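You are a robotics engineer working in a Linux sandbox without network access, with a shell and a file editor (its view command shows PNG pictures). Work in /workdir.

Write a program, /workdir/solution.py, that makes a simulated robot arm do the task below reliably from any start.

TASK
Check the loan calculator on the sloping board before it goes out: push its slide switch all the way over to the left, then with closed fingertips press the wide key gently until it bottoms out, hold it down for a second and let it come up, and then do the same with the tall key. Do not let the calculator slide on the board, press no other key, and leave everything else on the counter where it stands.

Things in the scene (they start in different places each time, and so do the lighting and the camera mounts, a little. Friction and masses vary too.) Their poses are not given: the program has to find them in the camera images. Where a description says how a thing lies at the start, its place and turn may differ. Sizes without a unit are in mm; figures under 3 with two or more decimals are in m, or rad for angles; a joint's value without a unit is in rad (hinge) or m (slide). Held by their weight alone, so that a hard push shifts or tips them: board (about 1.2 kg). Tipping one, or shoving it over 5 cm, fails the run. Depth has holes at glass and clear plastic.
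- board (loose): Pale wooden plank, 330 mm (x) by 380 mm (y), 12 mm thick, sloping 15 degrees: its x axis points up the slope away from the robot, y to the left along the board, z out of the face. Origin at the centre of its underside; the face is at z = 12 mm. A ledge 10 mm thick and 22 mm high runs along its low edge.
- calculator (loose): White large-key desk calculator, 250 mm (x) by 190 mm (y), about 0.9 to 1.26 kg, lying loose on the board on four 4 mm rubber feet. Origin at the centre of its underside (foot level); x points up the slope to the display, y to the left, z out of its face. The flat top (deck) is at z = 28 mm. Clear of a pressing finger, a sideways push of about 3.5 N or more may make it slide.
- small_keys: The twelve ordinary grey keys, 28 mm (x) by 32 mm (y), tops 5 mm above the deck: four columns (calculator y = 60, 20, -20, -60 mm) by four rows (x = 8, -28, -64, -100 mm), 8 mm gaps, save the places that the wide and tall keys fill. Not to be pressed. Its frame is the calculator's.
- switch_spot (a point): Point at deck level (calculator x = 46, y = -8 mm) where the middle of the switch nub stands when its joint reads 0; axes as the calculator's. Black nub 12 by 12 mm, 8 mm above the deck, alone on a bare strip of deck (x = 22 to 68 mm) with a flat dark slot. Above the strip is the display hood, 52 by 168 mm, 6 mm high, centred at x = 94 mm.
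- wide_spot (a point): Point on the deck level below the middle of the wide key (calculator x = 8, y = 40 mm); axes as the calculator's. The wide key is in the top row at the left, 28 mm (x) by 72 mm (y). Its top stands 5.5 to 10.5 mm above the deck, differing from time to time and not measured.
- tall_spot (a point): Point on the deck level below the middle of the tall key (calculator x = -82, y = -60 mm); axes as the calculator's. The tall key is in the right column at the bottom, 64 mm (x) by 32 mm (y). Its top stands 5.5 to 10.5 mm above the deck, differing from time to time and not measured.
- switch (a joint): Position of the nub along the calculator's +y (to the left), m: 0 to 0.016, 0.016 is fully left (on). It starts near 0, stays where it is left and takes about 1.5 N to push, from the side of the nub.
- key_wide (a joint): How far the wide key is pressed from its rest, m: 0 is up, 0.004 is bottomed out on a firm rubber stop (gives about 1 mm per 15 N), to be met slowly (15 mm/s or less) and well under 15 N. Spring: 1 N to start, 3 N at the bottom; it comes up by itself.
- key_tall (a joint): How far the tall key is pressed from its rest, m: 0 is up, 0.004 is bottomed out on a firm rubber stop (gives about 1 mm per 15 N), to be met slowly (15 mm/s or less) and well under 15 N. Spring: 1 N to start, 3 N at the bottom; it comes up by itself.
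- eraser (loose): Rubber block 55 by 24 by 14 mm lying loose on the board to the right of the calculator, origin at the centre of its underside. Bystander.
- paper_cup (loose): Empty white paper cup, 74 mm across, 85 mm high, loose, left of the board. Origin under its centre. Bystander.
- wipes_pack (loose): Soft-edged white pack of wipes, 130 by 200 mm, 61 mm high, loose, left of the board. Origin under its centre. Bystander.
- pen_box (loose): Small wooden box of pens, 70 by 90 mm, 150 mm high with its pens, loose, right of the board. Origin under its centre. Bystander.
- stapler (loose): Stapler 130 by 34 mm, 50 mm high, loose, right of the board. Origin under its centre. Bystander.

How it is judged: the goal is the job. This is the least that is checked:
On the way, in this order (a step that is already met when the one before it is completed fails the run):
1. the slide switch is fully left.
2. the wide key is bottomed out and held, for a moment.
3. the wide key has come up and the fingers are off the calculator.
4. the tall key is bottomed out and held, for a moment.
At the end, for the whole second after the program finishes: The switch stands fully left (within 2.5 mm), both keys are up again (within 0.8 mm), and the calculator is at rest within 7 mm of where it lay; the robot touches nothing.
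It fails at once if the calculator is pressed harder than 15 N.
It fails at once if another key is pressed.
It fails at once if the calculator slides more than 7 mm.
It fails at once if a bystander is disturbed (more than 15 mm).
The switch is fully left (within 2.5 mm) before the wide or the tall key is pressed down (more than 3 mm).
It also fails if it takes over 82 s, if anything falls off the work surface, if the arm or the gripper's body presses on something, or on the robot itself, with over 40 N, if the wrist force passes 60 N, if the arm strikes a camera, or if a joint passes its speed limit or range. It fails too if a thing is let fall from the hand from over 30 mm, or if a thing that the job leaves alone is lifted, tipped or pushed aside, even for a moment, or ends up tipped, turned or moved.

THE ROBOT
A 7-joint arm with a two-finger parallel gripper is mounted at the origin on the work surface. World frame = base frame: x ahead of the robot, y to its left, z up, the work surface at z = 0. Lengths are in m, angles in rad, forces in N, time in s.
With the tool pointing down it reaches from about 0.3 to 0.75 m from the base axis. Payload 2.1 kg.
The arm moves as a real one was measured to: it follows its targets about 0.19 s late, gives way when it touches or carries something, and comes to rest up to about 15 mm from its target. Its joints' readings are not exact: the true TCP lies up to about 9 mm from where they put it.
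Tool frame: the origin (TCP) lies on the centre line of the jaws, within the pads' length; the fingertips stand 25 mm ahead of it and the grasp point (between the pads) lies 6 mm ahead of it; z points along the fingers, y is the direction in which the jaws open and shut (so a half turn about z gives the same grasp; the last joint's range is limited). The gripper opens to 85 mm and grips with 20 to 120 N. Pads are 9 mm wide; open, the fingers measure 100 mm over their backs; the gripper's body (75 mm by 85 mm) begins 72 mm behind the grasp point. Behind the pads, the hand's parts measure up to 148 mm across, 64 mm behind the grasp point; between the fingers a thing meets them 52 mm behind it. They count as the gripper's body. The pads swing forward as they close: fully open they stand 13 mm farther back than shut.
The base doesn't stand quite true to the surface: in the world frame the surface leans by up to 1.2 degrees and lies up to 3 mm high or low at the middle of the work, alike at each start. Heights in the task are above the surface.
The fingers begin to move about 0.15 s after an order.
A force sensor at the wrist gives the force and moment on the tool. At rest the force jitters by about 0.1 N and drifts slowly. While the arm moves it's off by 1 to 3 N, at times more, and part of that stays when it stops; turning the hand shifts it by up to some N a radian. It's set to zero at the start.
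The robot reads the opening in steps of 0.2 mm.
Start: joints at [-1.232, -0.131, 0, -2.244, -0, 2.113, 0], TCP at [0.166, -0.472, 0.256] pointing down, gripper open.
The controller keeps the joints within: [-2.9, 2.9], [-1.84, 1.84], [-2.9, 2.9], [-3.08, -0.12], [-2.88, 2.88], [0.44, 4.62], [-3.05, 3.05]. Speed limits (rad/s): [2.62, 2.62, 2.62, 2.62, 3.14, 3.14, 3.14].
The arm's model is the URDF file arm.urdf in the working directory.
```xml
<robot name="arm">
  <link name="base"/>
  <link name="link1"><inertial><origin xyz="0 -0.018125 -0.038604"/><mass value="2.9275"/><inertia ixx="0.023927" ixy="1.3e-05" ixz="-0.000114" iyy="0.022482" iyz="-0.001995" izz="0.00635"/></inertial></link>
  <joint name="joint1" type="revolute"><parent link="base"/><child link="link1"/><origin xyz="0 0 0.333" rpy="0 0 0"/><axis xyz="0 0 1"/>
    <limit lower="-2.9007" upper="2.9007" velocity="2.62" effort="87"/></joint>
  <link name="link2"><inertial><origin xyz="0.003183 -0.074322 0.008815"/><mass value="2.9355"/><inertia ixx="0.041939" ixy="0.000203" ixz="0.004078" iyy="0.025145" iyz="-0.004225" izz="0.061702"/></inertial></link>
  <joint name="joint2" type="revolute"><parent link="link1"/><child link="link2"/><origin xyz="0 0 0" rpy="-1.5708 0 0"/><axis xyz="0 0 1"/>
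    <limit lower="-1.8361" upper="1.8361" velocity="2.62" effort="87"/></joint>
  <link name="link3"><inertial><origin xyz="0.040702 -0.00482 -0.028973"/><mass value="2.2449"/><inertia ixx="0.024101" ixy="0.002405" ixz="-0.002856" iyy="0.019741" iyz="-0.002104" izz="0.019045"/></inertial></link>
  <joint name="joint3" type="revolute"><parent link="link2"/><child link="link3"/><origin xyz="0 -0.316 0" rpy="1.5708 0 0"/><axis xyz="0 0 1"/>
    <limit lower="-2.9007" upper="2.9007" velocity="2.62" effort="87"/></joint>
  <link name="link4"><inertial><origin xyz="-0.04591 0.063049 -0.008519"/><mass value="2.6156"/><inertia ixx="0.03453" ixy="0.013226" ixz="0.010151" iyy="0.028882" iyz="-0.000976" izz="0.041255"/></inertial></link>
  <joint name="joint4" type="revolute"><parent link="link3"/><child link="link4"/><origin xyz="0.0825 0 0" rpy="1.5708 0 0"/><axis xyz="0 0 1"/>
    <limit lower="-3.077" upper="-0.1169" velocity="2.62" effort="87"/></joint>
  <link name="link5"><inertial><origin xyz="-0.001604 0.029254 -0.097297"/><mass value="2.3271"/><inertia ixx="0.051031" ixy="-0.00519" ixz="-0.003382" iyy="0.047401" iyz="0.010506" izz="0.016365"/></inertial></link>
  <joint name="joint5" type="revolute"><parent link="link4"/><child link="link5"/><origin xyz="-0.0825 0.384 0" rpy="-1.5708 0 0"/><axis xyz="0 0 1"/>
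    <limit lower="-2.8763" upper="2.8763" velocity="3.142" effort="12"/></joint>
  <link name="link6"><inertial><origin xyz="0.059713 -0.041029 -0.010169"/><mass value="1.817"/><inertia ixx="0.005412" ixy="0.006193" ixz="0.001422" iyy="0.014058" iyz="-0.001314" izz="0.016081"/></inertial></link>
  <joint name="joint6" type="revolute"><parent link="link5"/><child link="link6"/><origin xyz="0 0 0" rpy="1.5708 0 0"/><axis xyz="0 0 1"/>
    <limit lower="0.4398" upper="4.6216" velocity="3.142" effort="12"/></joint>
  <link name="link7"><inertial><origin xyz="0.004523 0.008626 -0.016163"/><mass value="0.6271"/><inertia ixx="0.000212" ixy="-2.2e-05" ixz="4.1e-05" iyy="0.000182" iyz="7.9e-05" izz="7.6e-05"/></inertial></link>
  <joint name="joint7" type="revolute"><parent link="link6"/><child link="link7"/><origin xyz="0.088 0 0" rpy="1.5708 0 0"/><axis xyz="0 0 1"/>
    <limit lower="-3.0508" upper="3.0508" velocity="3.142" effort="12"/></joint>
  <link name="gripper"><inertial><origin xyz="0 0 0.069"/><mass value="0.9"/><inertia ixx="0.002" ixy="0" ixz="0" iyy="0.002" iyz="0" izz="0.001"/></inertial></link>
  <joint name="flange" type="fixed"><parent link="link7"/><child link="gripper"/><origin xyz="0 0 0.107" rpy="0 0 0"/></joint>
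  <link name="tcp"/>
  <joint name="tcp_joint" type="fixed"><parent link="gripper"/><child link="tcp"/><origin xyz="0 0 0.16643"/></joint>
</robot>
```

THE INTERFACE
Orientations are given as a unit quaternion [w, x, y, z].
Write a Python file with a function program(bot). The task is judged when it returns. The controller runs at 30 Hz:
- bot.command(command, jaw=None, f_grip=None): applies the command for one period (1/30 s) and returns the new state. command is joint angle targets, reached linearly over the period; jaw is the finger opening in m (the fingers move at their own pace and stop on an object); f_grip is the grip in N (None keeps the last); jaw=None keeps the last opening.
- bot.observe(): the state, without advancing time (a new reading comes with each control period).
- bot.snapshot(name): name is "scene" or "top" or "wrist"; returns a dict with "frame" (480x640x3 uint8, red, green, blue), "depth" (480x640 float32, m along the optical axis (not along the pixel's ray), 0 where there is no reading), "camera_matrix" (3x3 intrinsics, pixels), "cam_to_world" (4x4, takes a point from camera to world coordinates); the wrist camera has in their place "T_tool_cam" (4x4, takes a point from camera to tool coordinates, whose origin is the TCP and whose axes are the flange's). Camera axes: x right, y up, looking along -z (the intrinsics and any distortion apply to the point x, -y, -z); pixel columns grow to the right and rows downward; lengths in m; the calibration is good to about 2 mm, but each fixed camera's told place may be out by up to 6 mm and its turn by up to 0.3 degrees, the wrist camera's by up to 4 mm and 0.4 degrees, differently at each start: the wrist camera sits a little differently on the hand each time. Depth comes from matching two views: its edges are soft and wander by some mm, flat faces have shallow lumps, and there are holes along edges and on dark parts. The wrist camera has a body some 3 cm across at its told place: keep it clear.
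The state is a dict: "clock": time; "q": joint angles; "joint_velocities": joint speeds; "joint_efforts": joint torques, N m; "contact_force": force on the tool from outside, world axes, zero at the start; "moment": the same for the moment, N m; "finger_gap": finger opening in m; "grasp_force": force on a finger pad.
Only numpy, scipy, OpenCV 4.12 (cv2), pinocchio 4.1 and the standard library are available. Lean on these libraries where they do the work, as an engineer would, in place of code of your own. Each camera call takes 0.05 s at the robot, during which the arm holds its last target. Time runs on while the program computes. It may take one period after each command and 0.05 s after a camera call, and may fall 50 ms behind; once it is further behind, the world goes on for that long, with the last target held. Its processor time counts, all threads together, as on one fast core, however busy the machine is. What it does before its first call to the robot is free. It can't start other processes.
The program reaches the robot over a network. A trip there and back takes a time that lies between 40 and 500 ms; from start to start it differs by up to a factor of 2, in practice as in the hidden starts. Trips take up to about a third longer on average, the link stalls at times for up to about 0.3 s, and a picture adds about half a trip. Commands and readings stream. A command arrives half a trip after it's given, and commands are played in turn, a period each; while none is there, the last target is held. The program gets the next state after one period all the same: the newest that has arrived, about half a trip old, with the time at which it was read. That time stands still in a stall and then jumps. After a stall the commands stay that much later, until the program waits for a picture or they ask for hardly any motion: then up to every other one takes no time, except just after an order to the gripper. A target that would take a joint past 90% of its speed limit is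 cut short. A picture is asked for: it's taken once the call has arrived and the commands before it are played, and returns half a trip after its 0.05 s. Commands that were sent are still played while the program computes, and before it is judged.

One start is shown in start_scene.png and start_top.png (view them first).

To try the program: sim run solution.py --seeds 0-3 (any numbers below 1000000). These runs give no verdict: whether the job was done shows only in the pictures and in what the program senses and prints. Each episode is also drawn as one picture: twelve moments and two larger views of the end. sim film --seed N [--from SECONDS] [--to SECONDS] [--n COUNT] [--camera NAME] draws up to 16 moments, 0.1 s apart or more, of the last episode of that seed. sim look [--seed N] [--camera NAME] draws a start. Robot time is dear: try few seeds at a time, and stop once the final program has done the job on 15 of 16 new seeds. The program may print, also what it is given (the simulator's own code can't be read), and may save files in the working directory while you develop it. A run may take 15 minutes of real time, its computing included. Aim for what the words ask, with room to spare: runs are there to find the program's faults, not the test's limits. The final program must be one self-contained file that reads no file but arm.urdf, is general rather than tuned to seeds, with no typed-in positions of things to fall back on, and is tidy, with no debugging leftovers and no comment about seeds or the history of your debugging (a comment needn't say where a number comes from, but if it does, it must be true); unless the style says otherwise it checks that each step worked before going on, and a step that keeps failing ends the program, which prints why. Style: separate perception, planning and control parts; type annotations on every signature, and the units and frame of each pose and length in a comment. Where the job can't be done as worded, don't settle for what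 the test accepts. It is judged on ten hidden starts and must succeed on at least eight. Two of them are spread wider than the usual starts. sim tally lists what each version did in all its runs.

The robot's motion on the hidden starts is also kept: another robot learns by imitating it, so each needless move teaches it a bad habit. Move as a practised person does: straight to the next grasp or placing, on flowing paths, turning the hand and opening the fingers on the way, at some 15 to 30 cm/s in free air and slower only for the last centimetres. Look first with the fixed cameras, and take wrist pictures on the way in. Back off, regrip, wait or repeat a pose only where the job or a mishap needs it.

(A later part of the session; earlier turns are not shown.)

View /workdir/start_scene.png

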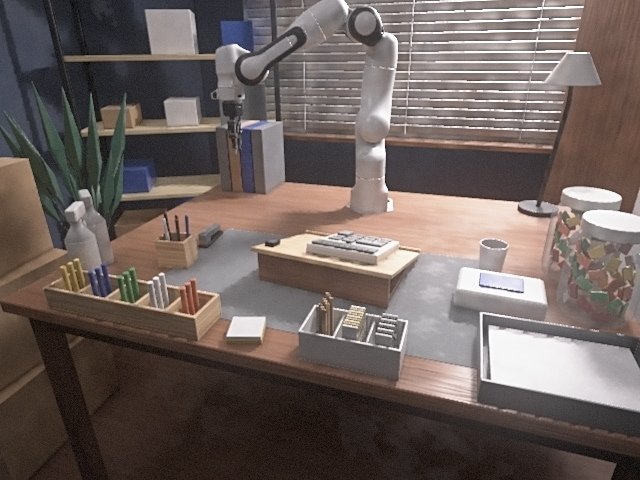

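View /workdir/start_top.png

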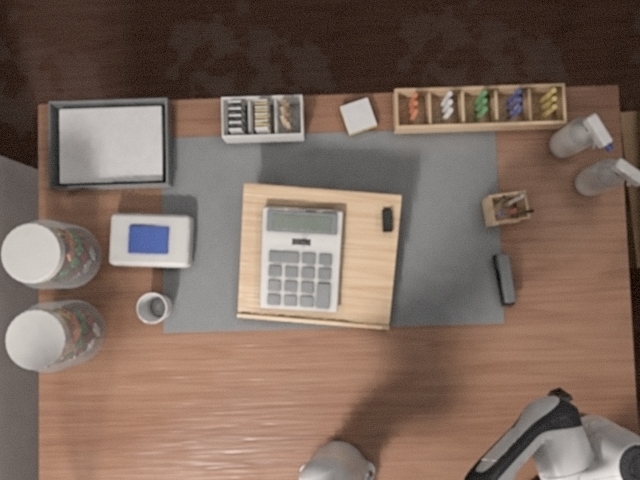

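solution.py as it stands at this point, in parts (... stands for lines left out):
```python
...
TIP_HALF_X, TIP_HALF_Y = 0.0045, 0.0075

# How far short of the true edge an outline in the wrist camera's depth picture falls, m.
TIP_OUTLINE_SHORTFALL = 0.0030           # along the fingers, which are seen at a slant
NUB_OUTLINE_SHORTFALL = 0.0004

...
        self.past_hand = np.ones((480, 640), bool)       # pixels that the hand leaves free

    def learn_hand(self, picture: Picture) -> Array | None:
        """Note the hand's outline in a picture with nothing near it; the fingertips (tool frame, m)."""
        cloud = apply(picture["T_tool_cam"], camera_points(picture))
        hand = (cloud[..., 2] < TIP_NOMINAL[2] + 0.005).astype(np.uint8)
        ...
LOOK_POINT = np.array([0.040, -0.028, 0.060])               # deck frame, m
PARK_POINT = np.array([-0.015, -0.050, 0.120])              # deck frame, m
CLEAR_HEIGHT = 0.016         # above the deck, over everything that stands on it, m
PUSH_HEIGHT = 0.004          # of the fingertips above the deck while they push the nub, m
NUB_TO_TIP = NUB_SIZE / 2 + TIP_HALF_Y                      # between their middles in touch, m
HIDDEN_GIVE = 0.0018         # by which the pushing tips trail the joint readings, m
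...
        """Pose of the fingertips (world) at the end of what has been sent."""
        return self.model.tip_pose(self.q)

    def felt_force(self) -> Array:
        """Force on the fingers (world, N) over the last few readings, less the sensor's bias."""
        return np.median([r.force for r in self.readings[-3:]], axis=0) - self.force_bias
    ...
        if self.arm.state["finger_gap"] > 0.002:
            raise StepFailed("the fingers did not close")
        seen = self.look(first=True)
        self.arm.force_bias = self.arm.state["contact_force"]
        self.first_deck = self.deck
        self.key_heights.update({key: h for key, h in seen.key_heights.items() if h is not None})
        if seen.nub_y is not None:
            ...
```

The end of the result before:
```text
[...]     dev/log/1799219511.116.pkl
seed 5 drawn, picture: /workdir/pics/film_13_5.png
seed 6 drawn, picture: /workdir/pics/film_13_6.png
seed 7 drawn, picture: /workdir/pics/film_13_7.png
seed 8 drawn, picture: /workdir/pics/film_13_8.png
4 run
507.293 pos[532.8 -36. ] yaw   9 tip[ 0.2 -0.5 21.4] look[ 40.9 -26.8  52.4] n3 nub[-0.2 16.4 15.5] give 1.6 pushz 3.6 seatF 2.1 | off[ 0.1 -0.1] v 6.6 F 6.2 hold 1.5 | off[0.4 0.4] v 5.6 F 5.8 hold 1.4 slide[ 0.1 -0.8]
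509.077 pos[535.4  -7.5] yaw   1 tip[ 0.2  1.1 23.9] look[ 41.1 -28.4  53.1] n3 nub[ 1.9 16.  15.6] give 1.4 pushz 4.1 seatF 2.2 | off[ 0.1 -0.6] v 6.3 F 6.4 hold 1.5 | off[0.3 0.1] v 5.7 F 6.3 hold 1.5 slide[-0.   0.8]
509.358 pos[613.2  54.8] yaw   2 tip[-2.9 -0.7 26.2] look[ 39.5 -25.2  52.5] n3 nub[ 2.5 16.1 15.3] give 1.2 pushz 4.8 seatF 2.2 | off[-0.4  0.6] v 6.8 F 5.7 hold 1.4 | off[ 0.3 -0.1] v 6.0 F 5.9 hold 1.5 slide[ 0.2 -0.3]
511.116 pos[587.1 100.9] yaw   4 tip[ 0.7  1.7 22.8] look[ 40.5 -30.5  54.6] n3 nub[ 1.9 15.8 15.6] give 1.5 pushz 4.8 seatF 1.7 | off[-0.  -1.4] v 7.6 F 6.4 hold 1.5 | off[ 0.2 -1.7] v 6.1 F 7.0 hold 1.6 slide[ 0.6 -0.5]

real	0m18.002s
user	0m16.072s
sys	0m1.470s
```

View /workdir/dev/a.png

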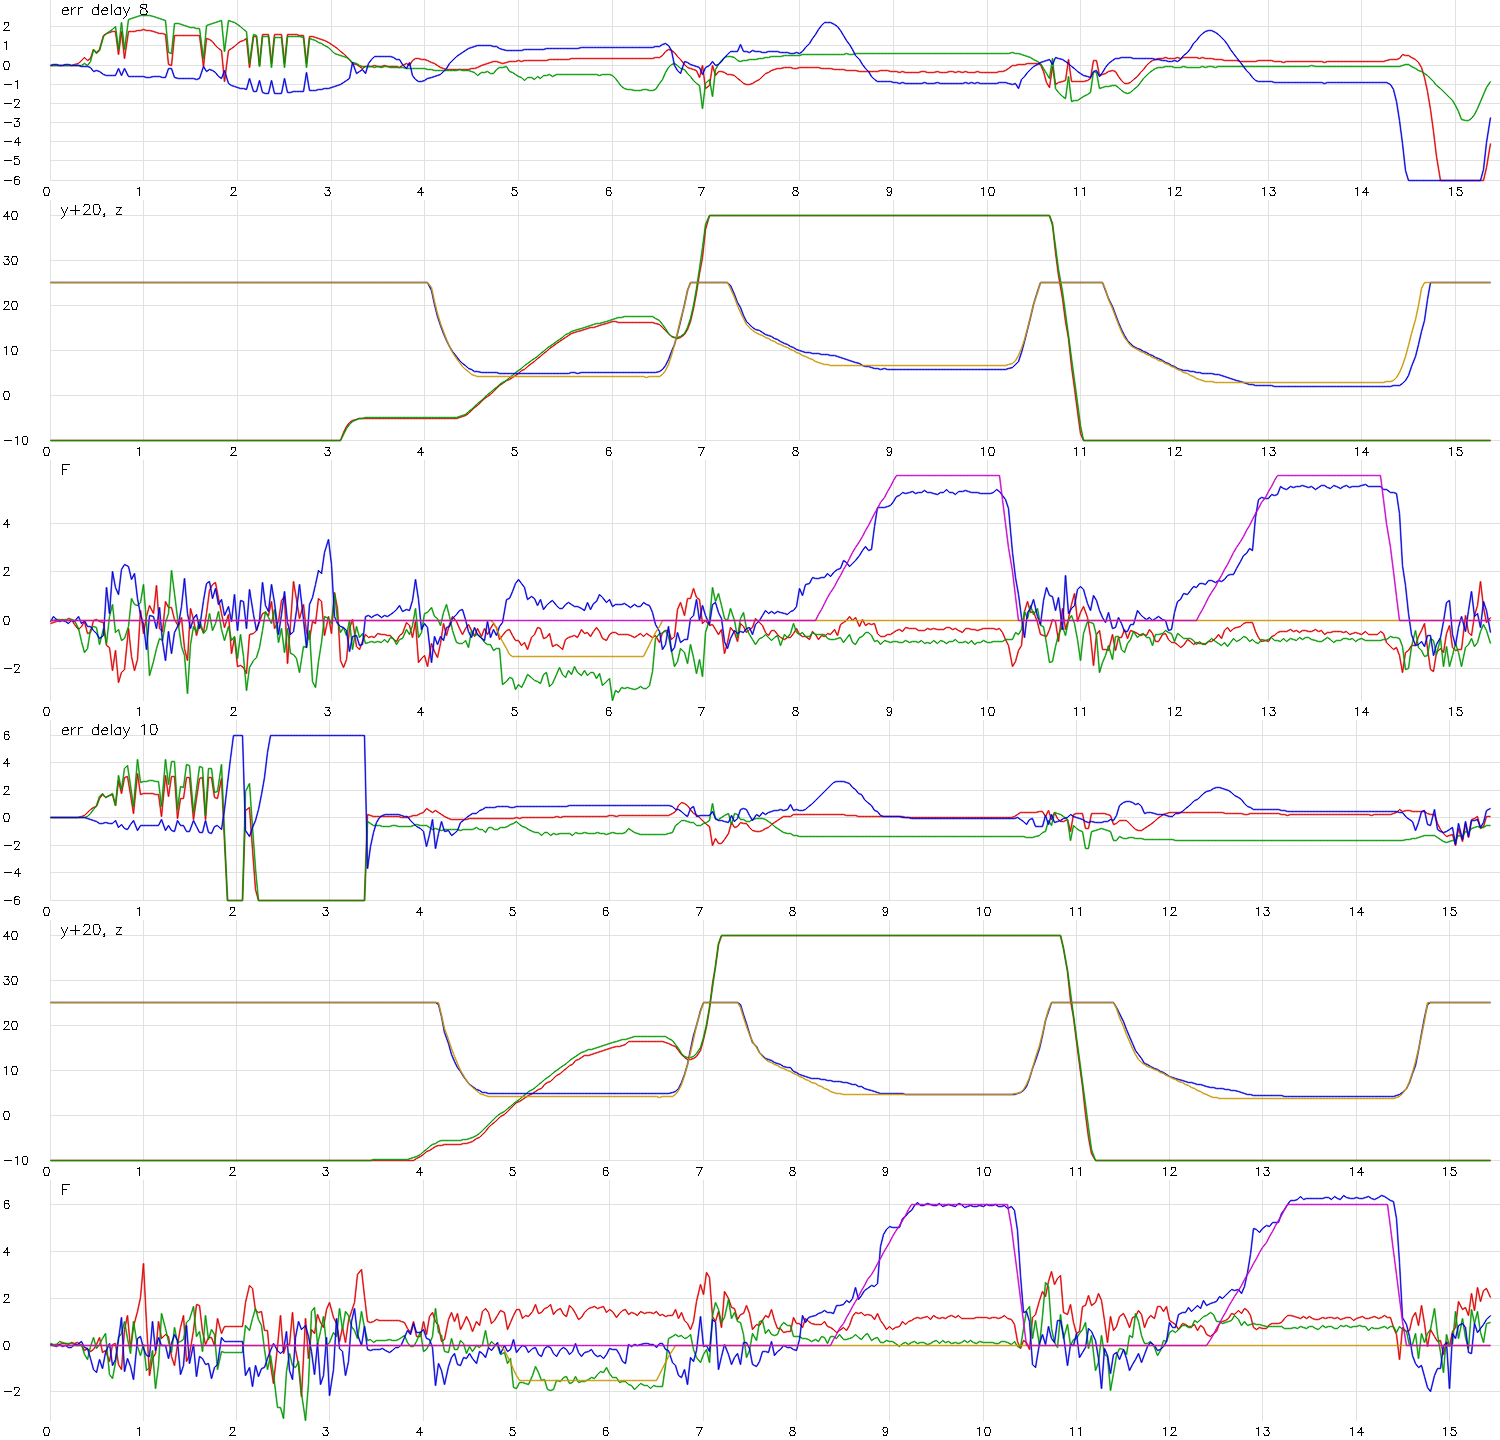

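```bash
cd /workdir; python - <<'E'
s=open('solution.py').read()
def rep(a,b):
    global s
    assert s.count(a)==1,a
    s=s.replace(a,b)
rep("TIP_OUTLINE_SHORTFALL = 0.0030","TIP_OUTLINE_SHORTFALL = 0.0028")
rep("PUSH_HEIGHT = 0.004 ","PUSH_HEIGHT = 0.0035")
rep("""        self.arm.force_bias = self.arm.state["contact_force"]
""","""        self.arm.rebase()
""")
rep("""    def felt_force(self)""","""    def rebase(self) -> None:
        \"\"\"At rest in free air: plan on from where the joints really are, and zero the force.\"\"\"
        self.q = self.state["q"].copy()
        self.force_bias = self.state["contact_force"]

    def felt_force(self)""")
rep('''        """Note the hand's outline in a picture with nothing near it; the fingertips (tool frame, m)."""''','''        """Note the hand's outline in a picture with nothing near it, and return the
        fingertips' position (tool frame, m) if they can be made out."""''')
open('solution.py','w').write(s)
E
cat > dev/reach.py <<'E'
import sys;sys.path.insert(0,'.')
from solution import *
import itertools
class B:
    def __init__(s):s.q=np.array([-1.232,-0.131,0,-2.244,0,2.113,0]);s.U=[]
    def observe(s):return dict(q=s.q,clock=0,contact_force=np.zeros(3))
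    def command(s,q,jaw):s.U.append(q);return s.observe()
m=ArmModel()
for x,y,yaw in itertools.product((.42,.55,.72),(-.2,.25),(-45,45)):
    C=make_pose(Rotation.from_euler('ZY',[yaw,-15],degrees=True).as_matrix(),[x,y,.09]);b=B();c=CalculatorCheck(Arm(b,m),None,C)
    try:
        r=c.route(legs_to_look(c.here()));c.arm.follow(r);far=~inside(c.on_deck(r.positions),BODY,.05);c.arm.follow(c.route(legs_to_push(c.here(),-.008)))
        for k in (WIDE_KEY,TALL_KEY):
            l=legs_to_lift(c.here(),.005);c.arm.follow(c.route(l+legs_to_press(end_of(l),k,.008)))
        l=legs_to_lift(c.here(),0);c.arm.follow(c.route(l+legs_to_rise(end_of(l),PARK_POINT)))
        print(x,y,yaw,'ok',(np.abs(np.diff(b.U,axis=0)).max()*30).round(2),np.min(b.U,0)[3].round(2),r.positions[far,2].min().round(3))
    except StepFailed as e: print(x,y,yaw,e)
E
OMP_NUM_THREADS=1 python dev/reach.py; awk 'length>115' solution.py; sed -n '1,260p' solution.py
```

```bash
cd /workdir; sed -n '261,$p' solution.py
```

```text
0.42 -0.2 -45 the calculator is out of the arm's reach
0.42 -0.2 45 ok 1.15 -2.69 0.231
0.42 0.25 -45 ok 1.04 -2.9 0.221
0.42 0.25 45 ok 0.88 -2.87 0.23
0.55 -0.2 -45 ok 0.9 -2.7 0.228
0.55 -0.2 45 ok 0.91 -2.36 0.231
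0.55 0.25 -45 ok 0.93 -2.76 0.219
0.55 0.25 45 ok 0.91 -2.72 0.229
0.72 -0.2 -45 ok 1.44 -2.32 0.224
0.72 -0.2 45 ok 1.79 -2.3 0.231
0.72 0.25 -45 ok 2.03 -2.6 0.217
0.72 0.25 45 ok 1.61 -2.56 0.227
"""Check a desk calculator: slide its switch left, then press the wide key and the tall key.

Units are m, rad, N and s throughout. A pose is a 4x4 matrix that takes points of the
named thing into the named frame. Frames:
  world  the robot's base frame, as the joint readings place it;
  tool   origin at the TCP, z along the fingers, y along the jaws' travel;
  deck   the calculator's axes (x up the slope, y left, z out of the face), with the
         origin on the deck above the calculator's own origin.
"""
from __future__ import annotations

from dataclasses import dataclass
from typing import Any

import cv2
import numpy as np
import pinocchio as pin
from scipy.interpolate import BPoly
from scipy.ndimage import gaussian_filter, gaussian_filter1d, map_coordinates
from scipy.optimize import least_squares
from scipy.spatial.transform import Rotation, Slerp
from scipy.stats import trim_mean

Array = np.ndarray
Picture = dict[str, Array]

cv2.setNumThreads(1)

# The calculator: deck frame, m. A box is (centre x, centre y, size x, size y).
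Box = tuple[float, float, float, float]
BODY: Box = (0.0, 0.0, 0.250, 0.190)
HOOD: Box = (0.094, 0.0, 0.052, 0.168)
WIDE_KEY: Box = (0.008, 0.040, 0.028, 0.072)
TALL_KEY: Box = (-0.082, -0.060, 0.064, 0.032)
KEY_GRID: list[Box] = [(x, y, 0.028, 0.032)
                       for x in (0.008, -0.028, -0.064, -0.100) for y in (0.06, 0.02, -0.02, -0.06)]
DECK_HEIGHT = 0.028          # above the board's face
HOOD_HEIGHT = 0.006
SMALL_KEY_HEIGHT = 0.005
BIG_KEY_HEIGHTS = (0.0055, 0.0105)
KEY_TRAVEL = 0.004
NUB_X, NUB_Y_OFF, NUB_Y_ON = 0.046, -0.008, 0.008
NUB_SIZE, NUB_HEIGHT = 0.012, 0.008
BOARD_SLOPE = np.radians(15.0)

# The closed fingertips: tool frame, m.
TIP_NOMINAL = np.array([0.0, 0.0, 0.025])
TIP_HALF_X, TIP_HALF_Y = 0.0045, 0.0075

# How far short of the true edge an outline in the wrist camera's depth picture falls, m.
TIP_OUTLINE_SHORTFALL = 0.0028           # along the fingers, which are seen at a slant
NUB_OUTLINE_SHORTFALL = 0.0004

PERIOD = 1 / 30              # of the controller, s


class StepFailed(Exception):
    """A step did not work, and trying again has not helped or is not safe."""


def apply(pose: Array, points: Array) -> Array:
    """Points (..., 3) carried by a pose."""
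    return points @ pose[:3, :3].T + pose[:3, 3]


def make_pose(rotation: Array, position: Array) -> Array:
    """The pose with this 3x3 rotation and this position."""
    return pin.SE3(rotation, np.asarray(position, float)).homogeneous


# ---------------------------------------------------------------------------------------
# Perception
# ---------------------------------------------------------------------------------------

def camera_points(picture: Picture) -> Array:
    """The point seen at each pixel (rows, columns, 3; camera frame), NaN without depth."""
    depth = np.where(picture["depth"] > 0, picture["depth"], np.nan)
    matrix = picture["camera_matrix"]
    rows, columns = np.ogrid[:depth.shape[0], :depth.shape[1]]
    return np.stack([(columns - matrix[0, 2]) / matrix[0, 0] * depth,
                     (matrix[1, 2] - rows) / matrix[1, 1] * depth, -depth], axis=-1)


def inside(points: Array, box: Box, margin: float = 0.0) -> Array:
    """Which points (deck frame) lie over the box grown by the margin."""
    return ((np.abs(points[..., 0] - box[0]) < box[2] / 2 + margin)
            & (np.abs(points[..., 1] - box[1]) < box[3] / 2 + margin))


def blobs(mask: Array) -> list[Array]:
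    """Masks of the sizeable connected parts of a mask, largest first, specks removed."""
    clean = cv2.morphologyEx(mask.astype(np.uint8), cv2.MORPH_CLOSE, np.ones((3, 3), np.uint8))
    clean = cv2.morphologyEx(clean, cv2.MORPH_OPEN, np.ones((7, 7), np.uint8))
    _, labels, stats, _ = cv2.connectedComponentsWithStats(clean)
    areas = stats[1:, cv2.CC_STAT_AREA]
    return [(labels == i + 1) & mask for i in np.argsort(-areas) if areas[i] > 2000]


def dominant_plane(points: Array, tolerance: float) -> tuple[Array, Array]:
    """A point on, and the upward unit normal of, the plane that holds most of the points."""
    points = points[::max(1, len(points) // 1500)]
    triples = points[np.random.default_rng(0).integers(len(points), size=(200, 3))]
    normals = np.cross(triples[:, 1] - triples[:, 0], triples[:, 2] - triples[:, 0])
    lengths = np.linalg.norm(normals, axis=1)
    normals, anchors = normals[lengths > 0] / lengths[lengths > 0, None], triples[lengths > 0, 0]
    near = np.abs(points @ normals.T - np.sum(anchors * normals, axis=1)) < tolerance
    inliers = near[:, np.argmax(near.sum(axis=0))]
    for _ in range(3):
        centre = points[inliers].mean(axis=0)
        normal = np.linalg.svd(points[inliers] - centre, full_matrices=False)[2][2]
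        inliers = np.abs((points - centre) @ normal) < 1.5 * tolerance
    return centre, normal * np.sign(normal[2])


def find_calculator(cloud: Array) -> Array | None:
    """Rough deck pose (world) from the top camera's points (rows, columns, 3; world)."""
    for blob in blobs((cloud[..., 2] > 0.025) & (cloud[..., 2] < 0.2)):
        centre, normal = dominant_plane(cloud[blob], 0.004)
        if abs(np.arccos(normal[2]) - BOARD_SLOPE) > np.radians(6.0):
            continue
        uphill = np.array([0.0, 0.0, 1.0]) - normal[2] * normal
        uphill /= np.linalg.norm(uphill)
        slope = make_pose(np.column_stack([uphill, np.cross(normal, uphill), normal]), centre)
        local = apply(np.linalg.inv(slope), cloud)
        # The dominant plane is the board's face or, where little of that shows, the deck.
        board_level = np.percentile(local[blob][:, 2], 25)
        for body in blobs(blob & (local[..., 2] > board_level + 0.6 * DECK_HEIGHT)):
            points = local[body]
            middle = points.mean(axis=0)
            variances, axes = np.linalg.eigh(np.cov(points[:, :2].T))
            if np.abs(np.sqrt(12 * variances[::-1]) - BODY[2:]).max() < 0.03:
                turn = Rotation.from_euler("z", np.arctan(axes[1, 1] / axes[0, 1])).as_matrix()
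                middle[2] = np.median(points[:, 2]) - SMALL_KEY_HEIGHT / 2
                return slope @ make_pose(turn, middle)
    return None


def find_fingertips(cloud: Array, camera: Array) -> Array | None:
    """Middle of the closed fingertips' end, from the wrist camera's points (rows, columns, 3)
    and its position; all in the tool frame.

    The tips are taken to be where the camera sees them, so that the error of the camera's
    mount cancels between the tips and what they are to touch.
    """
    x, y, z = np.moveaxis(cloud, -1, 0)
    pads = (np.abs(x) < 0.015) & (np.abs(y) < 0.016) & (z > 0.008) & (z < 0.018)
    if pads.sum() < 100:
        return None
    rough_y = np.percentile(y[pads], (10, 90)).mean()
    face_x = np.median(x[pads & (np.abs(y - rough_y) < 0.002)])
    # Depth is soft at edges, so the outline is read where the rays meet the pads' side face.
    on_face = camera + (cloud - camera) * ((face_x - camera[0]) / (x - camera[0]))[..., None]
    across, along = on_face[..., 1], on_face[..., 2]
    solid = (z - along < 0.008) & (np.abs(across - rough_y) < 0.012) & (along < 0.036)
    ends = np.where(solid & (np.abs(across - rough_y) < 0.005), along, 0.0).max(axis=0)
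    ends = ends[ends > 0.014]
    if len(ends) < 10:
        return None
    end_z = trim_mean(ends, 0.2)
    middle_y = across[solid & (along > end_z - 0.006) & (along < end_z - 0.001)].mean()
    tip = np.array([face_x + TIP_HALF_X, middle_y, end_z + TIP_OUTLINE_SHORTFALL])
    return tip if np.linalg.norm(tip - TIP_NOMINAL) < 0.010 else None


class Relief:
    """The calculator's height above its deck, as a map over the deck frame's x and y."""

    CELL = 0.001
    HALF_CELLS = 170

    def __init__(self) -> None:
        axis = np.arange(-self.HALF_CELLS, self.HALF_CELLS + 1) * self.CELL
        grid = np.stack(np.meshgrid(axis, axis, indexing="ij"), axis=-1)
        heights = np.where(inside(grid, BODY), 0.0, -DECK_HEIGHT)
        heights[inside(grid, HOOD)] = HOOD_HEIGHT
        for key in KEY_GRID:
            heights[inside(grid, key)] = SMALL_KEY_HEIGHT
        for key in (WIDE_KEY, TALL_KEY):
            heights[inside(grid, key)] = np.mean(BIG_KEY_HEIGHTS)
        self.heights = gaussian_filter(heights, 1.2)

    def misfit(self, points: Array) -> Array:
        """How far each point (..., 3; deck frame) lies above the relief."""
        cells = np.moveaxis(points[..., :2], -1, 0) / self.CELL + self.HALF_CELLS
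        return points[..., 2] - map_coordinates(self.heights, cells, order=1, mode="nearest")

    def search(self, points: Array, guess: Array) -> Array:
        """Deck pose (world) to a few mm, from points (n, 3; world) and a guess within 4 cm."""
        local = apply(np.linalg.inv(guess), points)
        local = local[inside(local, BODY, 0.02)]
        local = local[::max(1, len(local) // 400)]
        steps = np.arange(-0.042, 0.043, 0.003)
        shifts = np.stack(np.meshgrid(steps, steps, [0.0]), axis=-1).reshape(-1, 3)
        misfits = self.misfit(local - shifts[:, None])
        shifts[:, 2] = np.median(misfits, axis=1)
        costs = np.minimum(np.abs(misfits - shifts[:, 2:]), 0.008).mean(axis=1)
        return guess @ make_pose(np.eye(3), shifts[np.argmin(costs)])

    def refine(self, points: Array, guess: Array) -> Array | None:
        """Deck pose (world) fitted to points (n, 3; world); None if they do not fit."""
        local = apply(np.linalg.inv(guess), points)
        local = local[inside(local, BODY, -0.004) & (np.abs(local[:, 2]) < 0.018)]
        local = local[::max(1, len(local) // 8000)]
        local = local[~inside(local, WIDE_KEY, 0.002) & ~inside(local, TALL_KEY, 0.002)]
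        if len(local) < 1000:
            return None

        def correction(twist: Array) -> Array:
            return make_pose(Rotation.from_rotvec(twist[3:]).as_matrix(), twist[:3])

        def residuals(twist: Array) -> Array:
            return self.misfit(apply(correction(twist), local))

        fit = least_squares(residuals, np.zeros(6), loss="soft_l1", f_scale=0.001, x_scale="jac",
                            ftol=1e-5, gtol=None, max_nfev=25)
        if np.mean(np.abs(fit.fun) < 0.0015) < 0.75:
            return None
        return guess @ np.linalg.inv(correction(fit.x))


def key_height(points: Array, key: Box) -> float | None:
    """Height of a key's top above the deck, from points (n, 3; deck frame); None if hidden."""
    heights = points[inside(points, key, -0.004) & (np.abs(points[:, 2]) < 0.015), 2]
    return float(np.median(heights)) if len(heights) > 100 else None


def nub_position(points: Array) -> float | None:
    """The y of the switch nub's middle, from points (n, 3; deck frame); None if hidden.

    It is read from the nub's left edge, which a finger on its right leaves in view.
    """
    slot = (NUB_X, 0.0, NUB_SIZE - 0.003, NUB_Y_ON - NUB_Y_OFF + NUB_SIZE + 0.012)
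    strip = points[inside(points, slot)]
    top = strip[np.abs(strip[:, 2] - NUB_HEIGHT) < 0.002]
    bare = strip[np.abs(strip[:, 2]) < 0.002]
    if len(top) < 30:
        return None
    edge = np.percentile(top[:, 1], 97)
    beyond = np.count_nonzero((bare[:, 1] > edge) & (bare[:, 1] < edge + 0.005))
    return float(edge + NUB_OUTLINE_SHORTFALL - NUB_SIZE / 2) if beyond > 15 else None


@dataclass
class Sighting:
    """What one wrist picture shows of the calculator."""
    deck: Array                           # pose of the deck frame, world
    nub_y: float | None                   # deck frame, m
    key_heights: dict[Box, float | None]  # tops of the wide and tall keys above the deck, m


class WristEye:
    """Measures the calculator in wrist pictures taken with the fingers closed."""

    def __init__(self) -> None:
        self.relief = Relief()
        self.past_hand = np.ones((480, 640), bool)       # pixels that the hand leaves free

    def learn_hand(self, picture: Picture) -> Array | None:
        """Note the hand's outline in a picture with nothing near it, and return the
        fingertips' position (tool frame, m) if they can be made out."""
```

```text
        cloud = apply(picture["T_tool_cam"], camera_points(picture))
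        hand = (cloud[..., 2] < TIP_NOMINAL[2] + 0.005).astype(np.uint8)
        self.past_hand = cv2.dilate(hand, np.ones((7, 7), np.uint8)) == 0
        camera = picture["T_tool_cam"][:3, 3]
        seen = apply(np.linalg.inv(picture["T_tool_cam"]), TIP_NOMINAL) * (1, -1, -1)
        column, row = (picture["camera_matrix"] @ seen / seen[2])[:2].astype(int)
        return find_fingertips(cloud[row - 50:row + 60, column - 70:column + 70], camera)

    def measure(self, picture: Picture, tool: Array, guess: Array, rough: bool) -> Sighting | None:
        """Measure the calculator, given the tool's pose and a guess of the deck's (both world)."""
        seen = camera_points(picture)[self.past_hand & (picture["depth"] > 0)]
        points = apply(tool @ picture["T_tool_cam"], seen)
        sample = points[::7]
        deck = self.relief.refine(sample, self.relief.search(sample, guess) if rough else guess)
        if deck is None:
            return None
        local = apply(np.linalg.inv(deck), points)
        return Sighting(deck, nub_position(local), {key: key_height(local, key) for key in (WIDE_KEY, TALL_KEY)})


# ---------------------------------------------------------------------------------------
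# Planning
# ---------------------------------------------------------------------------------------

ACCELERATION = 0.6           # m/s^2, along a route
TRAVEL_SPEED, HOP_SPEED = 0.28, 0.20                        # in free air, m/s
LIFT_SPEED, NEAR_SPEED = 0.08, 0.05                         # close to the calculator, m/s
SLIDE_SPEED, SEAT_SPEED, PRESS_SPEED = 0.016, 0.006, 0.010  # in touch with it, m/s
LOOK_POINT = np.array([0.040, -0.028, 0.060])               # deck frame, m
PARK_POINT = np.array([-0.015, -0.050, 0.120])              # deck frame, m
CLEAR_HEIGHT = 0.016         # above the deck, over everything that stands on it, m
PUSH_HEIGHT = 0.0035         # of the fingertips above the deck while they push the nub, m
NUB_TO_TIP = NUB_SIZE / 2 + TIP_HALF_Y                      # between their middles in touch, m
HIDDEN_GIVE = 0.0018         # by which the pushing tips trail the joint readings, m
OVERTRAVEL = 0.0012          # past the switch's stop, m: the soft arm adds about 0.5 N for it
NUB_BACK_OFF = 0.005         # before lifting, so as not to drag the calculator up by its nub, m
UP = np.array([0.0, 0.0, 1.0])
LEFT = np.array([0.0, 1.0, 0.0])

# A Bezier curve's control points after its start (m), and the top speed along it (m/s).
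Leg = tuple[list[Array], float]


@dataclass
class Route:
    """What the fingertips do in each control period; all in the world frame."""
    positions: Array         # (n, 3), m
    rotations: Array         # (n, 3, 3), of the tool
    forces: Array            # (n, 3), exerted by the fingertips, N


def timed_path(start: Array, legs: list[Leg]) -> Array:
    """Positions (n, 3; m, frame of the input) a period apart, flowing from rest to rest."""
    points, limits = [start[None]], [np.zeros(1)]
    for controls, speed in legs:
        curve = BPoly(np.array([points[-1][-1], *controls])[:, None], [0, 1])
        points.append(curve(np.linspace(0, 1, 101)[1:]))
        limits.append(np.full(100, speed))
    path, speeds = np.vstack(points), np.concatenate(limits)
    speeds[-1] = 0.0
    steps = np.linalg.norm(np.diff(path, axis=0), axis=1)
    gain = 2 * ACCELERATION * np.concatenate([[0.0], np.cumsum(steps)])
    from_behind = gain + np.minimum.accumulate(speeds ** 2 - gain)
    from_ahead = np.minimum.accumulate((speeds ** 2 + gain)[::-1])[::-1] - gain
    speeds = np.sqrt(np.maximum(np.minimum(from_behind, from_ahead), 1e-8))
    times = np.concatenate([[0.0], np.cumsum(2 * steps / (speeds[:-1] + speeds[1:]))])
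    ticks = np.arange(-3 * PERIOD, times[-1] + 5 * PERIOD, PERIOD)
    sampled = np.column_stack([np.interp(ticks, times, coordinate) for coordinate in path.T])
    return gaussian_filter1d(sampled, 1.6, axis=0, mode="nearest", radius=4)


def make_route(tip: Array, deck: Array, legs: list[Leg]) -> Route:
    """Free route from the tips' pose along legs in the deck frame, turning the hand square
    to the deck on the way. Both poses are in the world frame."""
    path = timed_path(apply(np.linalg.inv(deck), tip[:3, 3]), legs)
    covered = np.cumsum(np.linalg.norm(np.diff(path, axis=0, prepend=path[:1]), axis=1))
    facing = deck[:3, :3] @ np.diag([1.0, -1.0, -1.0])
    turn = Slerp([0, 1], Rotation.from_matrix([tip[:3, :3], facing]))
    return Route(apply(deck, path), turn(covered / covered[-1]).as_matrix(), np.zeros_like(path))


def legs_to_look(start: Array) -> list[Leg]:
    """From the start (deck frame) across at height, then down to the look point."""
    above = LOOK_POINT + 0.09 * UP
    return [([(start + above) / 2, above, LOOK_POINT], TRAVEL_SPEED)]


def legs_to_push(start: Array, nub_y: float) -> list[Leg]:
    """From the start (deck frame) down on the right of the nub, and with it to the left."""
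    beside = np.array([NUB_X, nub_y - NUB_TO_TIP - 0.006, PUSH_HEIGHT])
    end = np.array([NUB_X, NUB_Y_ON - NUB_TO_TIP + HIDDEN_GIVE + OVERTRAVEL, PUSH_HEIGHT])
    middle = beside + (start[2] / 2 + 0.005) * UP
    return [([middle, beside + 0.012 * UP], HOP_SPEED),
            ([beside + 0.004 * UP], NEAR_SPEED),
            ([beside, beside + 0.004 * LEFT], SLIDE_SPEED * 1.5),
            ([end - 0.0035 * LEFT], SLIDE_SPEED),
            ([end], SEAT_SPEED)]


def legs_to_lift(start: Array, back_off: float) -> list[Leg]:
    """From a contact (deck frame) up clear of the keys and nub, first backing off to the right (m)."""
    free = start - back_off * LEFT
    return [([free, free, np.array([free[0], free[1], CLEAR_HEIGHT])], LIFT_SPEED)]


def end_of(legs: list[Leg]) -> Array:
    """The point at which the legs end."""
    return legs[-1][0][-1]


def legs_to_press(start: Array, key: Box, height: float) -> list[Leg]:
    """From a clear start (deck frame) in an arc to a key of this height, and down its travel."""
    top = np.array([key[0], key[1], height])
    return [([start + 0.025 * UP, top + 0.035 * UP, top + 0.012 * UP], HOP_SPEED),
            ([top + 0.004 * UP], NEAR_SPEED),
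            ([top - KEY_TRAVEL * UP], PRESS_SPEED)]


def legs_to_rise(start: Array, goal: Array) -> list[Leg]:
    """From a clear start up and over to a higher goal, both in the deck frame."""
    return [([start + (goal[2] - start[2]) / 2 * UP, goal], HOP_SPEED)]


# ---------------------------------------------------------------------------------------
# Control
# ---------------------------------------------------------------------------------------

class ArmModel:
    """The arm's kinematics, and the impedance and friction fitted to its logged motion."""

    JOINT_STIFFNESS = np.array([40.0, 30.0, 50.0, 25.0, 35.0, 25.0, 10.0])      # N m/rad
    JOINT_DAMPING = np.array([6.0, 7.7, 4.0, 5.8, 4.2, 2.25, 1.35])             # N m s/rad
    FLANGE_STIFFNESS = np.array([400.0] * 3 + [15.0] * 3)                       # N/m, N m/rad
    FLANGE_DAMPING = np.array([39.0] * 3 + [2.1] * 3)                           # N s/m, N m s/rad
    ROTOR_INERTIA = np.array([0.15, 0.2, 0.15, 0.17, 0.07, 0.05, 0.04])         # kg m^2
    FRICTION_FORWARD = np.array([0.84, 1.18, 0.28, 0.10, 0.97, 0.55, 0.41])     # N m
    FRICTION_BACKWARD = np.array([-0.63, -0.68, -0.76, -1.42, -0.77, -1.0, -0.26])  # N m
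    STEERED = [0, 1, 3, 4, 5, 6]         # the third joint, being redundant, is kept still

    def __init__(self) -> None:
        self.model = pin.buildModelFromUrdf("arm.urdf")
        self.data = self.model.createData()
        self.tcp, self.flange = self.model.getFrameId("tcp"), self.model.getFrameId("gripper")
        self.model.gravity = pin.Motion.Zero()       # the robot carries its own weight
        self.tip = TIP_NOMINAL                       # tool frame, m

    def tool_pose(self, q: Array) -> Array:
        """Pose of the tool frame (world)."""
        pin.framesForwardKinematics(self.model, self.data, q)
        return self.data.oMf[self.tcp].homogeneous

    def tip_pose(self, q: Array) -> Array:
        """Pose of the fingertips, with the tool's axes (world)."""
        tool = self.tool_pose(q)
        return make_pose(tool[:3, :3], apply(tool, self.tip))

    def tip_jacobian(self, q: Array) -> Array:
        """Jacobian (6, 7) of the fingertips, world axes."""
        jacobian = pin.computeFrameJacobian(self.model, self.data, q, self.tcp, pin.LOCAL_WORLD_ALIGNED)
        jacobian[:3] -= pin.skew(self.tool_pose(q)[:3, :3] @ self.tip) @ jacobian[3:]
        return jacobian

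    def solve(self, position: Array, rotation: Array, q: Array) -> Array:
        """Joint angles near q that put the fingertips at this position and rotation (world)."""
        q = q.copy()
        for _ in range(10):
            pose = self.tip_pose(q)
            error = np.concatenate([position - pose[:3, 3], pin.log3(rotation @ pose[:3, :3].T)])
            if np.linalg.norm(error) < 1e-6:
                if np.all((q > self.model.lowerPositionLimit + 0.08) & (q < self.model.upperPositionLimit - 0.08)):
                    return q
                break
            q[self.STEERED] += np.linalg.solve(self.tip_jacobian(q)[:, self.STEERED], error)
        raise StepFailed("the calculator is out of the arm's reach")

    def target(self, q: Array, speed: Array, acceleration: Array, friction: Array, force: Array) -> Array:
        """The joint target that leads the soft arm through this state, against this joint
        friction (N m) and with the fingertips exerting this force (world, N)."""
        flange = pin.computeFrameJacobian(self.model, self.data, q, self.flange, pin.LOCAL_WORLD_ALIGNED)
        stiffness = np.diag(self.JOINT_STIFFNESS) + flange.T * self.FLANGE_STIFFNESS @ flange
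        damping = np.diag(self.JOINT_DAMPING) + flange.T * self.FLANGE_DAMPING @ flange
        inertial = pin.rnea(self.model, self.data, q, speed, acceleration) + self.ROTOR_INERTIA * acceleration
        torque = inertial + damping @ speed + friction + self.tip_jacobian(q)[:3].T @ force
        return q + np.linalg.solve(stiffness, torque)


@dataclass
class Reading:
    """One state of the robot."""
    clock: float             # s
    tip: Array               # fingertips, world, m
    force: Array             # on the tool, world, N


class Arm:
    """Leads the closed fingertips along routes and keeps what the robot reports."""

    FORCE_LIMIT = 11.0       # N; more than this is no part of the job
    REVERSAL = 0.0005        # rad of planned motion over which a joint's friction turns round

    def __init__(self, bot: Any, model: ArmModel) -> None:
        self.bot, self.model = bot, model
        self.state: dict[str, Any] = bot.observe()
        self.q: Array = self.state["q"].copy()       # planned joint angles
        self.force = np.zeros(3)                     # planned force of the fingertips, world
        self.friction = (model.FRICTION_FORWARD + model.FRICTION_BACKWARD) / 2
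        self.force_bias = np.zeros(3)                # what the sensor reads in free air, world
        self.guarded = True
        self.readings: list[Reading] = []

    def planned_tip(self) -> Array:
        """Pose of the fingertips (world) at the end of what has been sent."""
        return self.model.tip_pose(self.q)

    def rebase(self) -> None:
        """At rest in free air: plan on from where the joints really are, and zero the force."""
        self.q = self.state["q"].copy()
        self.force_bias = self.state["contact_force"]

    def felt_force(self) -> Array:
        """Force on the fingers (world, N) over the last few readings, less the sensor's bias."""
        return np.median([r.force for r in self.readings[-3:]], axis=0) - self.force_bias

    def send(self, speed: Array, acceleration: Array) -> None:
        """Command one period at the planned joint angles and force."""
        target = self.model.target(self.q, speed, acceleration, self.friction, self.force)
        self.state = self.bot.command(target, jaw=0.0)
        self.readings.append(Reading(self.state["clock"], self.model.tip_pose(self.state["q"])[:3, 3],
                                     self.state["contact_force"]))
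        load = np.linalg.norm(self.felt_force())
        if self.guarded and load > self.FORCE_LIMIT:
            raise StepFailed(f"the fingers met an unexpected force of {load:.1f} N")

    def follow(self, route: Route) -> None:
        """Run a route; the force being exerted blends into the route's as it begins."""
        joints = [self.q]
        for position, rotation in zip(route.positions, route.rotations):
            joints.append(self.model.solve(position, rotation, joints[-1]))
        speeds = np.gradient([*joints, joints[-1]], PERIOD, axis=0)
        accelerations = np.gradient(speeds, PERIOD, axis=0)
        fading = self.force
        for i, force in enumerate(route.forces, start=1):
            sliding = np.where(speeds[i] > 0, self.model.FRICTION_FORWARD, self.model.FRICTION_BACKWARD)
            share = np.minimum(np.abs(speeds[i]) * PERIOD / self.REVERSAL, 0.45)
            self.friction = self.friction + share * (sliding - self.friction)
            self.q, self.force = joints[i], force + max(0.0, 1 - i / 6) * (fading - force)
            self.send(speeds[i], accelerations[i])

    def lean(self, extra: Array, rate: float) -> None:
        """Add to the force of the fingertips (world, N) at this rate (N/s)."""
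        count = int(np.ceil(np.linalg.norm(extra) / rate / PERIOD))
        for _ in range(count):
            self.force = self.force + extra / count
            self.hold()

    def hold(self, periods: int = 1) -> None:
        """Keep the planned pose and force."""
        for _ in range(periods):
            self.send(np.zeros(7), np.zeros(7))

    def wrist_picture(self) -> tuple[Picture, Array]:
        """A wrist picture with the arm at rest, and the tool's pose (world) in it."""
        self.hold(2)
        picture = self.bot.snapshot("wrist")
        self.state = self.bot.observe()
        for _ in range(30):              # the newest state may date from before the stop
            if np.abs(self.state["joint_velocities"]).max() < 0.015:
                break
            self.hold()
        return picture, self.model.tool_pose(self.state["q"])


# ---------------------------------------------------------------------------------------
# The job
# ---------------------------------------------------------------------------------------

ATTEMPTS = 3
SWITCH_FORCE = 1.5           # N, to move the nub
SWITCH_TOLERANCE = 0.0008    # m short of fully left at which the nub is pushed further
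NUB_UNCERTAINTY = 0.0018     # m by which a nub at its stop may at worst seem short of it
SLIDE_LIMIT = 0.006          # m by which the calculator may seem to move, the arm's errors included
PRESS_FORCE = 6.0            # N on a key, whose spring takes 3 N at the bottom
BOTTOMED_FORCE = 4.3         # N, felt, beyond which only the key's stop can be pushing back
PRESS_RATE = 7.0             # N/s
HOLD_TIME = 1.0              # s


class CalculatorCheck:
    """The steps of the job, each checked before the next."""

    def __init__(self, arm: Arm, eye: WristEye, deck: Array) -> None:
        self.arm, self.eye = arm, eye
        self.deck = deck                 # latest estimate of the deck's pose, world
        self.first_deck = deck           # the same before the calculator was touched
        self.nub_y = NUB_Y_OFF           # deck frame, m
        self.key_heights = dict.fromkeys((WIDE_KEY, TALL_KEY), float(np.mean(BIG_KEY_HEIGHTS)))

    def on_deck(self, points: Array) -> Array:
        """Points (..., 3) of the world frame in the deck frame."""
        return apply(np.linalg.inv(self.deck), points)

    def here(self) -> Array:
        """Planned position of the fingertips, deck frame."""
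        return self.on_deck(self.arm.planned_tip()[:3, 3])

    def route(self, legs: list[Leg]) -> Route:
        """Free route from the planned pose along legs in the deck frame."""
        return make_route(self.arm.planned_tip(), self.deck, legs)

    def look(self, first: bool = False) -> Sighting:
        """Measure the calculator with the wrist camera, and the first time the fingertips too."""
        for _ in range(ATTEMPTS):
            picture, tool = self.arm.wrist_picture()
            tip = self.eye.learn_hand(picture) if first else self.arm.model.tip
            seen = self.eye.measure(picture, tool, self.deck, rough=first)
            if seen is not None and tip is not None:
                self.deck, self.arm.model.tip = seen.deck, tip
                return seen
        raise StepFailed("the wrist camera cannot make out the calculator and the fingertips")

    def approach(self) -> None:
        """Close the fingers on the way to the switch, and measure everything from above it."""
        self.arm.follow(self.route(legs_to_look(self.here())))
        if self.arm.state["finger_gap"] > 0.002:
            raise StepFailed("the fingers did not close")
        seen = self.look(first=True)
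        self.arm.rebase()
        self.first_deck = self.deck
        self.key_heights.update({key: h for key, h in seen.key_heights.items() if h is not None})
        if seen.nub_y is not None:
            self.nub_y = seen.nub_y

    def check_unmoved(self) -> None:
        """Make sure that the calculator was last seen where it lay."""
        shift = np.linalg.norm(self.on_deck(self.first_deck[:3, 3])[:2])
        if shift > SLIDE_LIMIT:
            raise StepFailed(f"the calculator has slid by {1e3 * shift:.1f} mm")

    def slide_switch(self) -> None:
        """Get the switch fully left; after a miss, look from above and start afresh."""
        for _ in range(ATTEMPTS):
            if self.push_nub():
                break
            lift = legs_to_lift(self.here(), NUB_BACK_OFF)
            self.arm.follow(self.route(lift + legs_to_rise(end_of(lift), LOOK_POINT)))
            nub_y = self.look().nub_y
            self.check_unmoved()
            if nub_y is not None:
                self.nub_y = nub_y
                if NUB_Y_ON - nub_y < SWITCH_TOLERANCE:
                    break
        else:
            raise StepFailed(f"the switch does not go left: last seen at {1e3 * (self.nub_y - NUB_Y_OFF):.1f} mm")
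        print(f"switch fully left, seen at {1e3 * (self.nub_y - NUB_Y_OFF):.1f} mm")

    def push_nub(self) -> bool:
        """Push the nub to its stop and look before letting go; whether it is seen there."""
        route = self.route(legs_to_push(self.here(), self.nub_y))
        local = self.on_deck(route.positions)
        past_touch = np.where(local[:, 2] < NUB_HEIGHT, local[:, 1] + NUB_TO_TIP - self.nub_y, -1.0)
        route.forces = np.outer(np.interp(past_touch, (0.0, 0.003), (0.0, SWITCH_FORCE)), self.deck[:3, 1])
        for _ in range(ATTEMPTS):
            self.arm.follow(route)
            nub_y = self.look().nub_y
            self.check_unmoved()
            if nub_y is None:
                return False
            short, stalled = NUB_Y_ON - nub_y, nub_y - self.nub_y < 0.0004
            self.nub_y = nub_y
            if short < SWITCH_TOLERANCE or stalled:
                return short < NUB_UNCERTAINTY
            route = self.route([([self.here() + min(short + 0.0005, 0.003) * LEFT], SEAT_SPEED)])
            route.forces[:] = self.arm.force
        return False

    def press_key(self, name: str, key: Box, back_off: float) -> None:
        """Leave the last contact, backing off to the right (m); bottom a key out and hold it."""
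        arm, normal, height = self.arm, self.deck[:3, 2], self.key_heights[key]
        lift = legs_to_lift(self.here(), back_off)
        route = self.route(lift + legs_to_press(end_of(lift), key, height))
        # The force starts to build as the route slows, so that the key sinks in one stroke.
        build_up = PRESS_RATE * PERIOD * np.arange(1, 8)
        route.forces[-len(build_up):] = -np.outer(build_up, normal)
        first = len(arm.readings)
        arm.follow(route)
        if self.on_deck(np.array([r.tip for r in arm.readings[first:]]))[:, 2].max() < CLEAR_HEIGHT:
            raise StepFailed(f"the fingers did not come off the calculator before the {name} key")
        arm.lean(-(PRESS_FORCE - build_up[-1]) * normal, PRESS_RATE)
        self.zero_force(arm.readings[first:], key)
        for _ in range(ATTEMPTS):
            force = self.hold_down()
            if force > BOTTOMED_FORCE:
                travel = height - self.on_deck(arm.readings[-1].tip)[2]
                if abs(travel - KEY_TRAVEL) > 0.0035:
                    raise StepFailed(f"the {name} key stopped after {1e3 * travel:.1f} mm")
                print(f"{name} key held down with {force:.1f} N, {1e3 * travel:.1f} mm deep")
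                return
            arm.lean(-min(PRESS_FORCE - force, 2.0) * normal, PRESS_RATE)
        raise StepFailed(f"the {name} key does not bottom out: only {force:.1f} N pushes back")

    def zero_force(self, readings: list[Reading], key: Box) -> None:
        """Take the force sensor's bias from the last centimetre of free air above a key."""
        tips = self.on_deck(np.array([r.tip for r in readings]))
        gaps = tips[:, 2] - self.key_heights[key]
        free = inside(tips, key) & (gaps > 0.001) & (gaps < 0.010)
        if free.any():
            self.arm.force_bias = np.median(np.array([r.force for r in readings])[free], axis=0)

    def hold_down(self) -> float:
        """Keep pressing until the key has been felt at its stop for the hold time, or it is
        clear that it will not get there; the force that pushes back, N."""
        arm = self.arm
        began, bottomed = arm.state["clock"], None
        while True:
            arm.hold()
            now = arm.state["clock"]
            force = float(arm.felt_force() @ self.deck[:3, 2])
            if force <= BOTTOMED_FORCE:
                bottomed = None
                if now - began > 0.9:
                    return force
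            elif bottomed is None:
                bottomed = now
            elif now - bottomed >= HOLD_TIME:
                return force

    def finish(self) -> None:
        """Lift away and see that the switch is left, the keys are up and nothing has slid."""
        lift = legs_to_lift(self.here(), 0.0)
        self.arm.follow(self.route(lift + legs_to_rise(end_of(lift), PARK_POINT)))
        seen = self.look()
        self.check_unmoved()
        if seen.nub_y is not None and NUB_Y_ON - seen.nub_y > NUB_UNCERTAINTY:
            raise StepFailed("the switch is no longer fully left")
        if any(h is None or h < self.key_heights[key] - 0.003 for key, h in seen.key_heights.items()):
            raise StepFailed("a key is not seen to have come up again")
        print("done: both keys are up and the calculator lies where it lay")

    def withdraw(self) -> None:
        """After a failure, take the fingers straight up off the calculator if they are near it."""
        start = self.here()
        if inside(start, BODY) and start[2] < 0.04:
            self.arm.guarded = False
            self.arm.follow(self.route([([start + 0.05 * UP], HOP_SPEED)]))


def survey(bot: Any) -> Array:
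    """Rough pose of the deck (world) from the top camera."""
    for _ in range(ATTEMPTS):
        picture = bot.snapshot("top")
        deck = find_calculator(apply(picture["cam_to_world"], camera_points(picture)))
        if deck is not None:
            return deck
    raise StepFailed("the top camera shows no calculator on a sloping board")


def program(bot: Any) -> None:
    """Do the job, or stop with the fingers clear and say why."""
    model, eye = ArmModel(), WristEye()
    check = None
    try:
        deck = survey(bot)
        check = CalculatorCheck(Arm(bot, model), eye, deck)
        check.approach()
        check.slide_switch()
        check.press_key("wide", WIDE_KEY, back_off=NUB_BACK_OFF)
        check.press_key("tall", TALL_KEY, back_off=0.0)
        check.finish()
    except StepFailed as failure:
        print(f"stopped: {failure}")
        if check is not None:
            check.withdraw()
```

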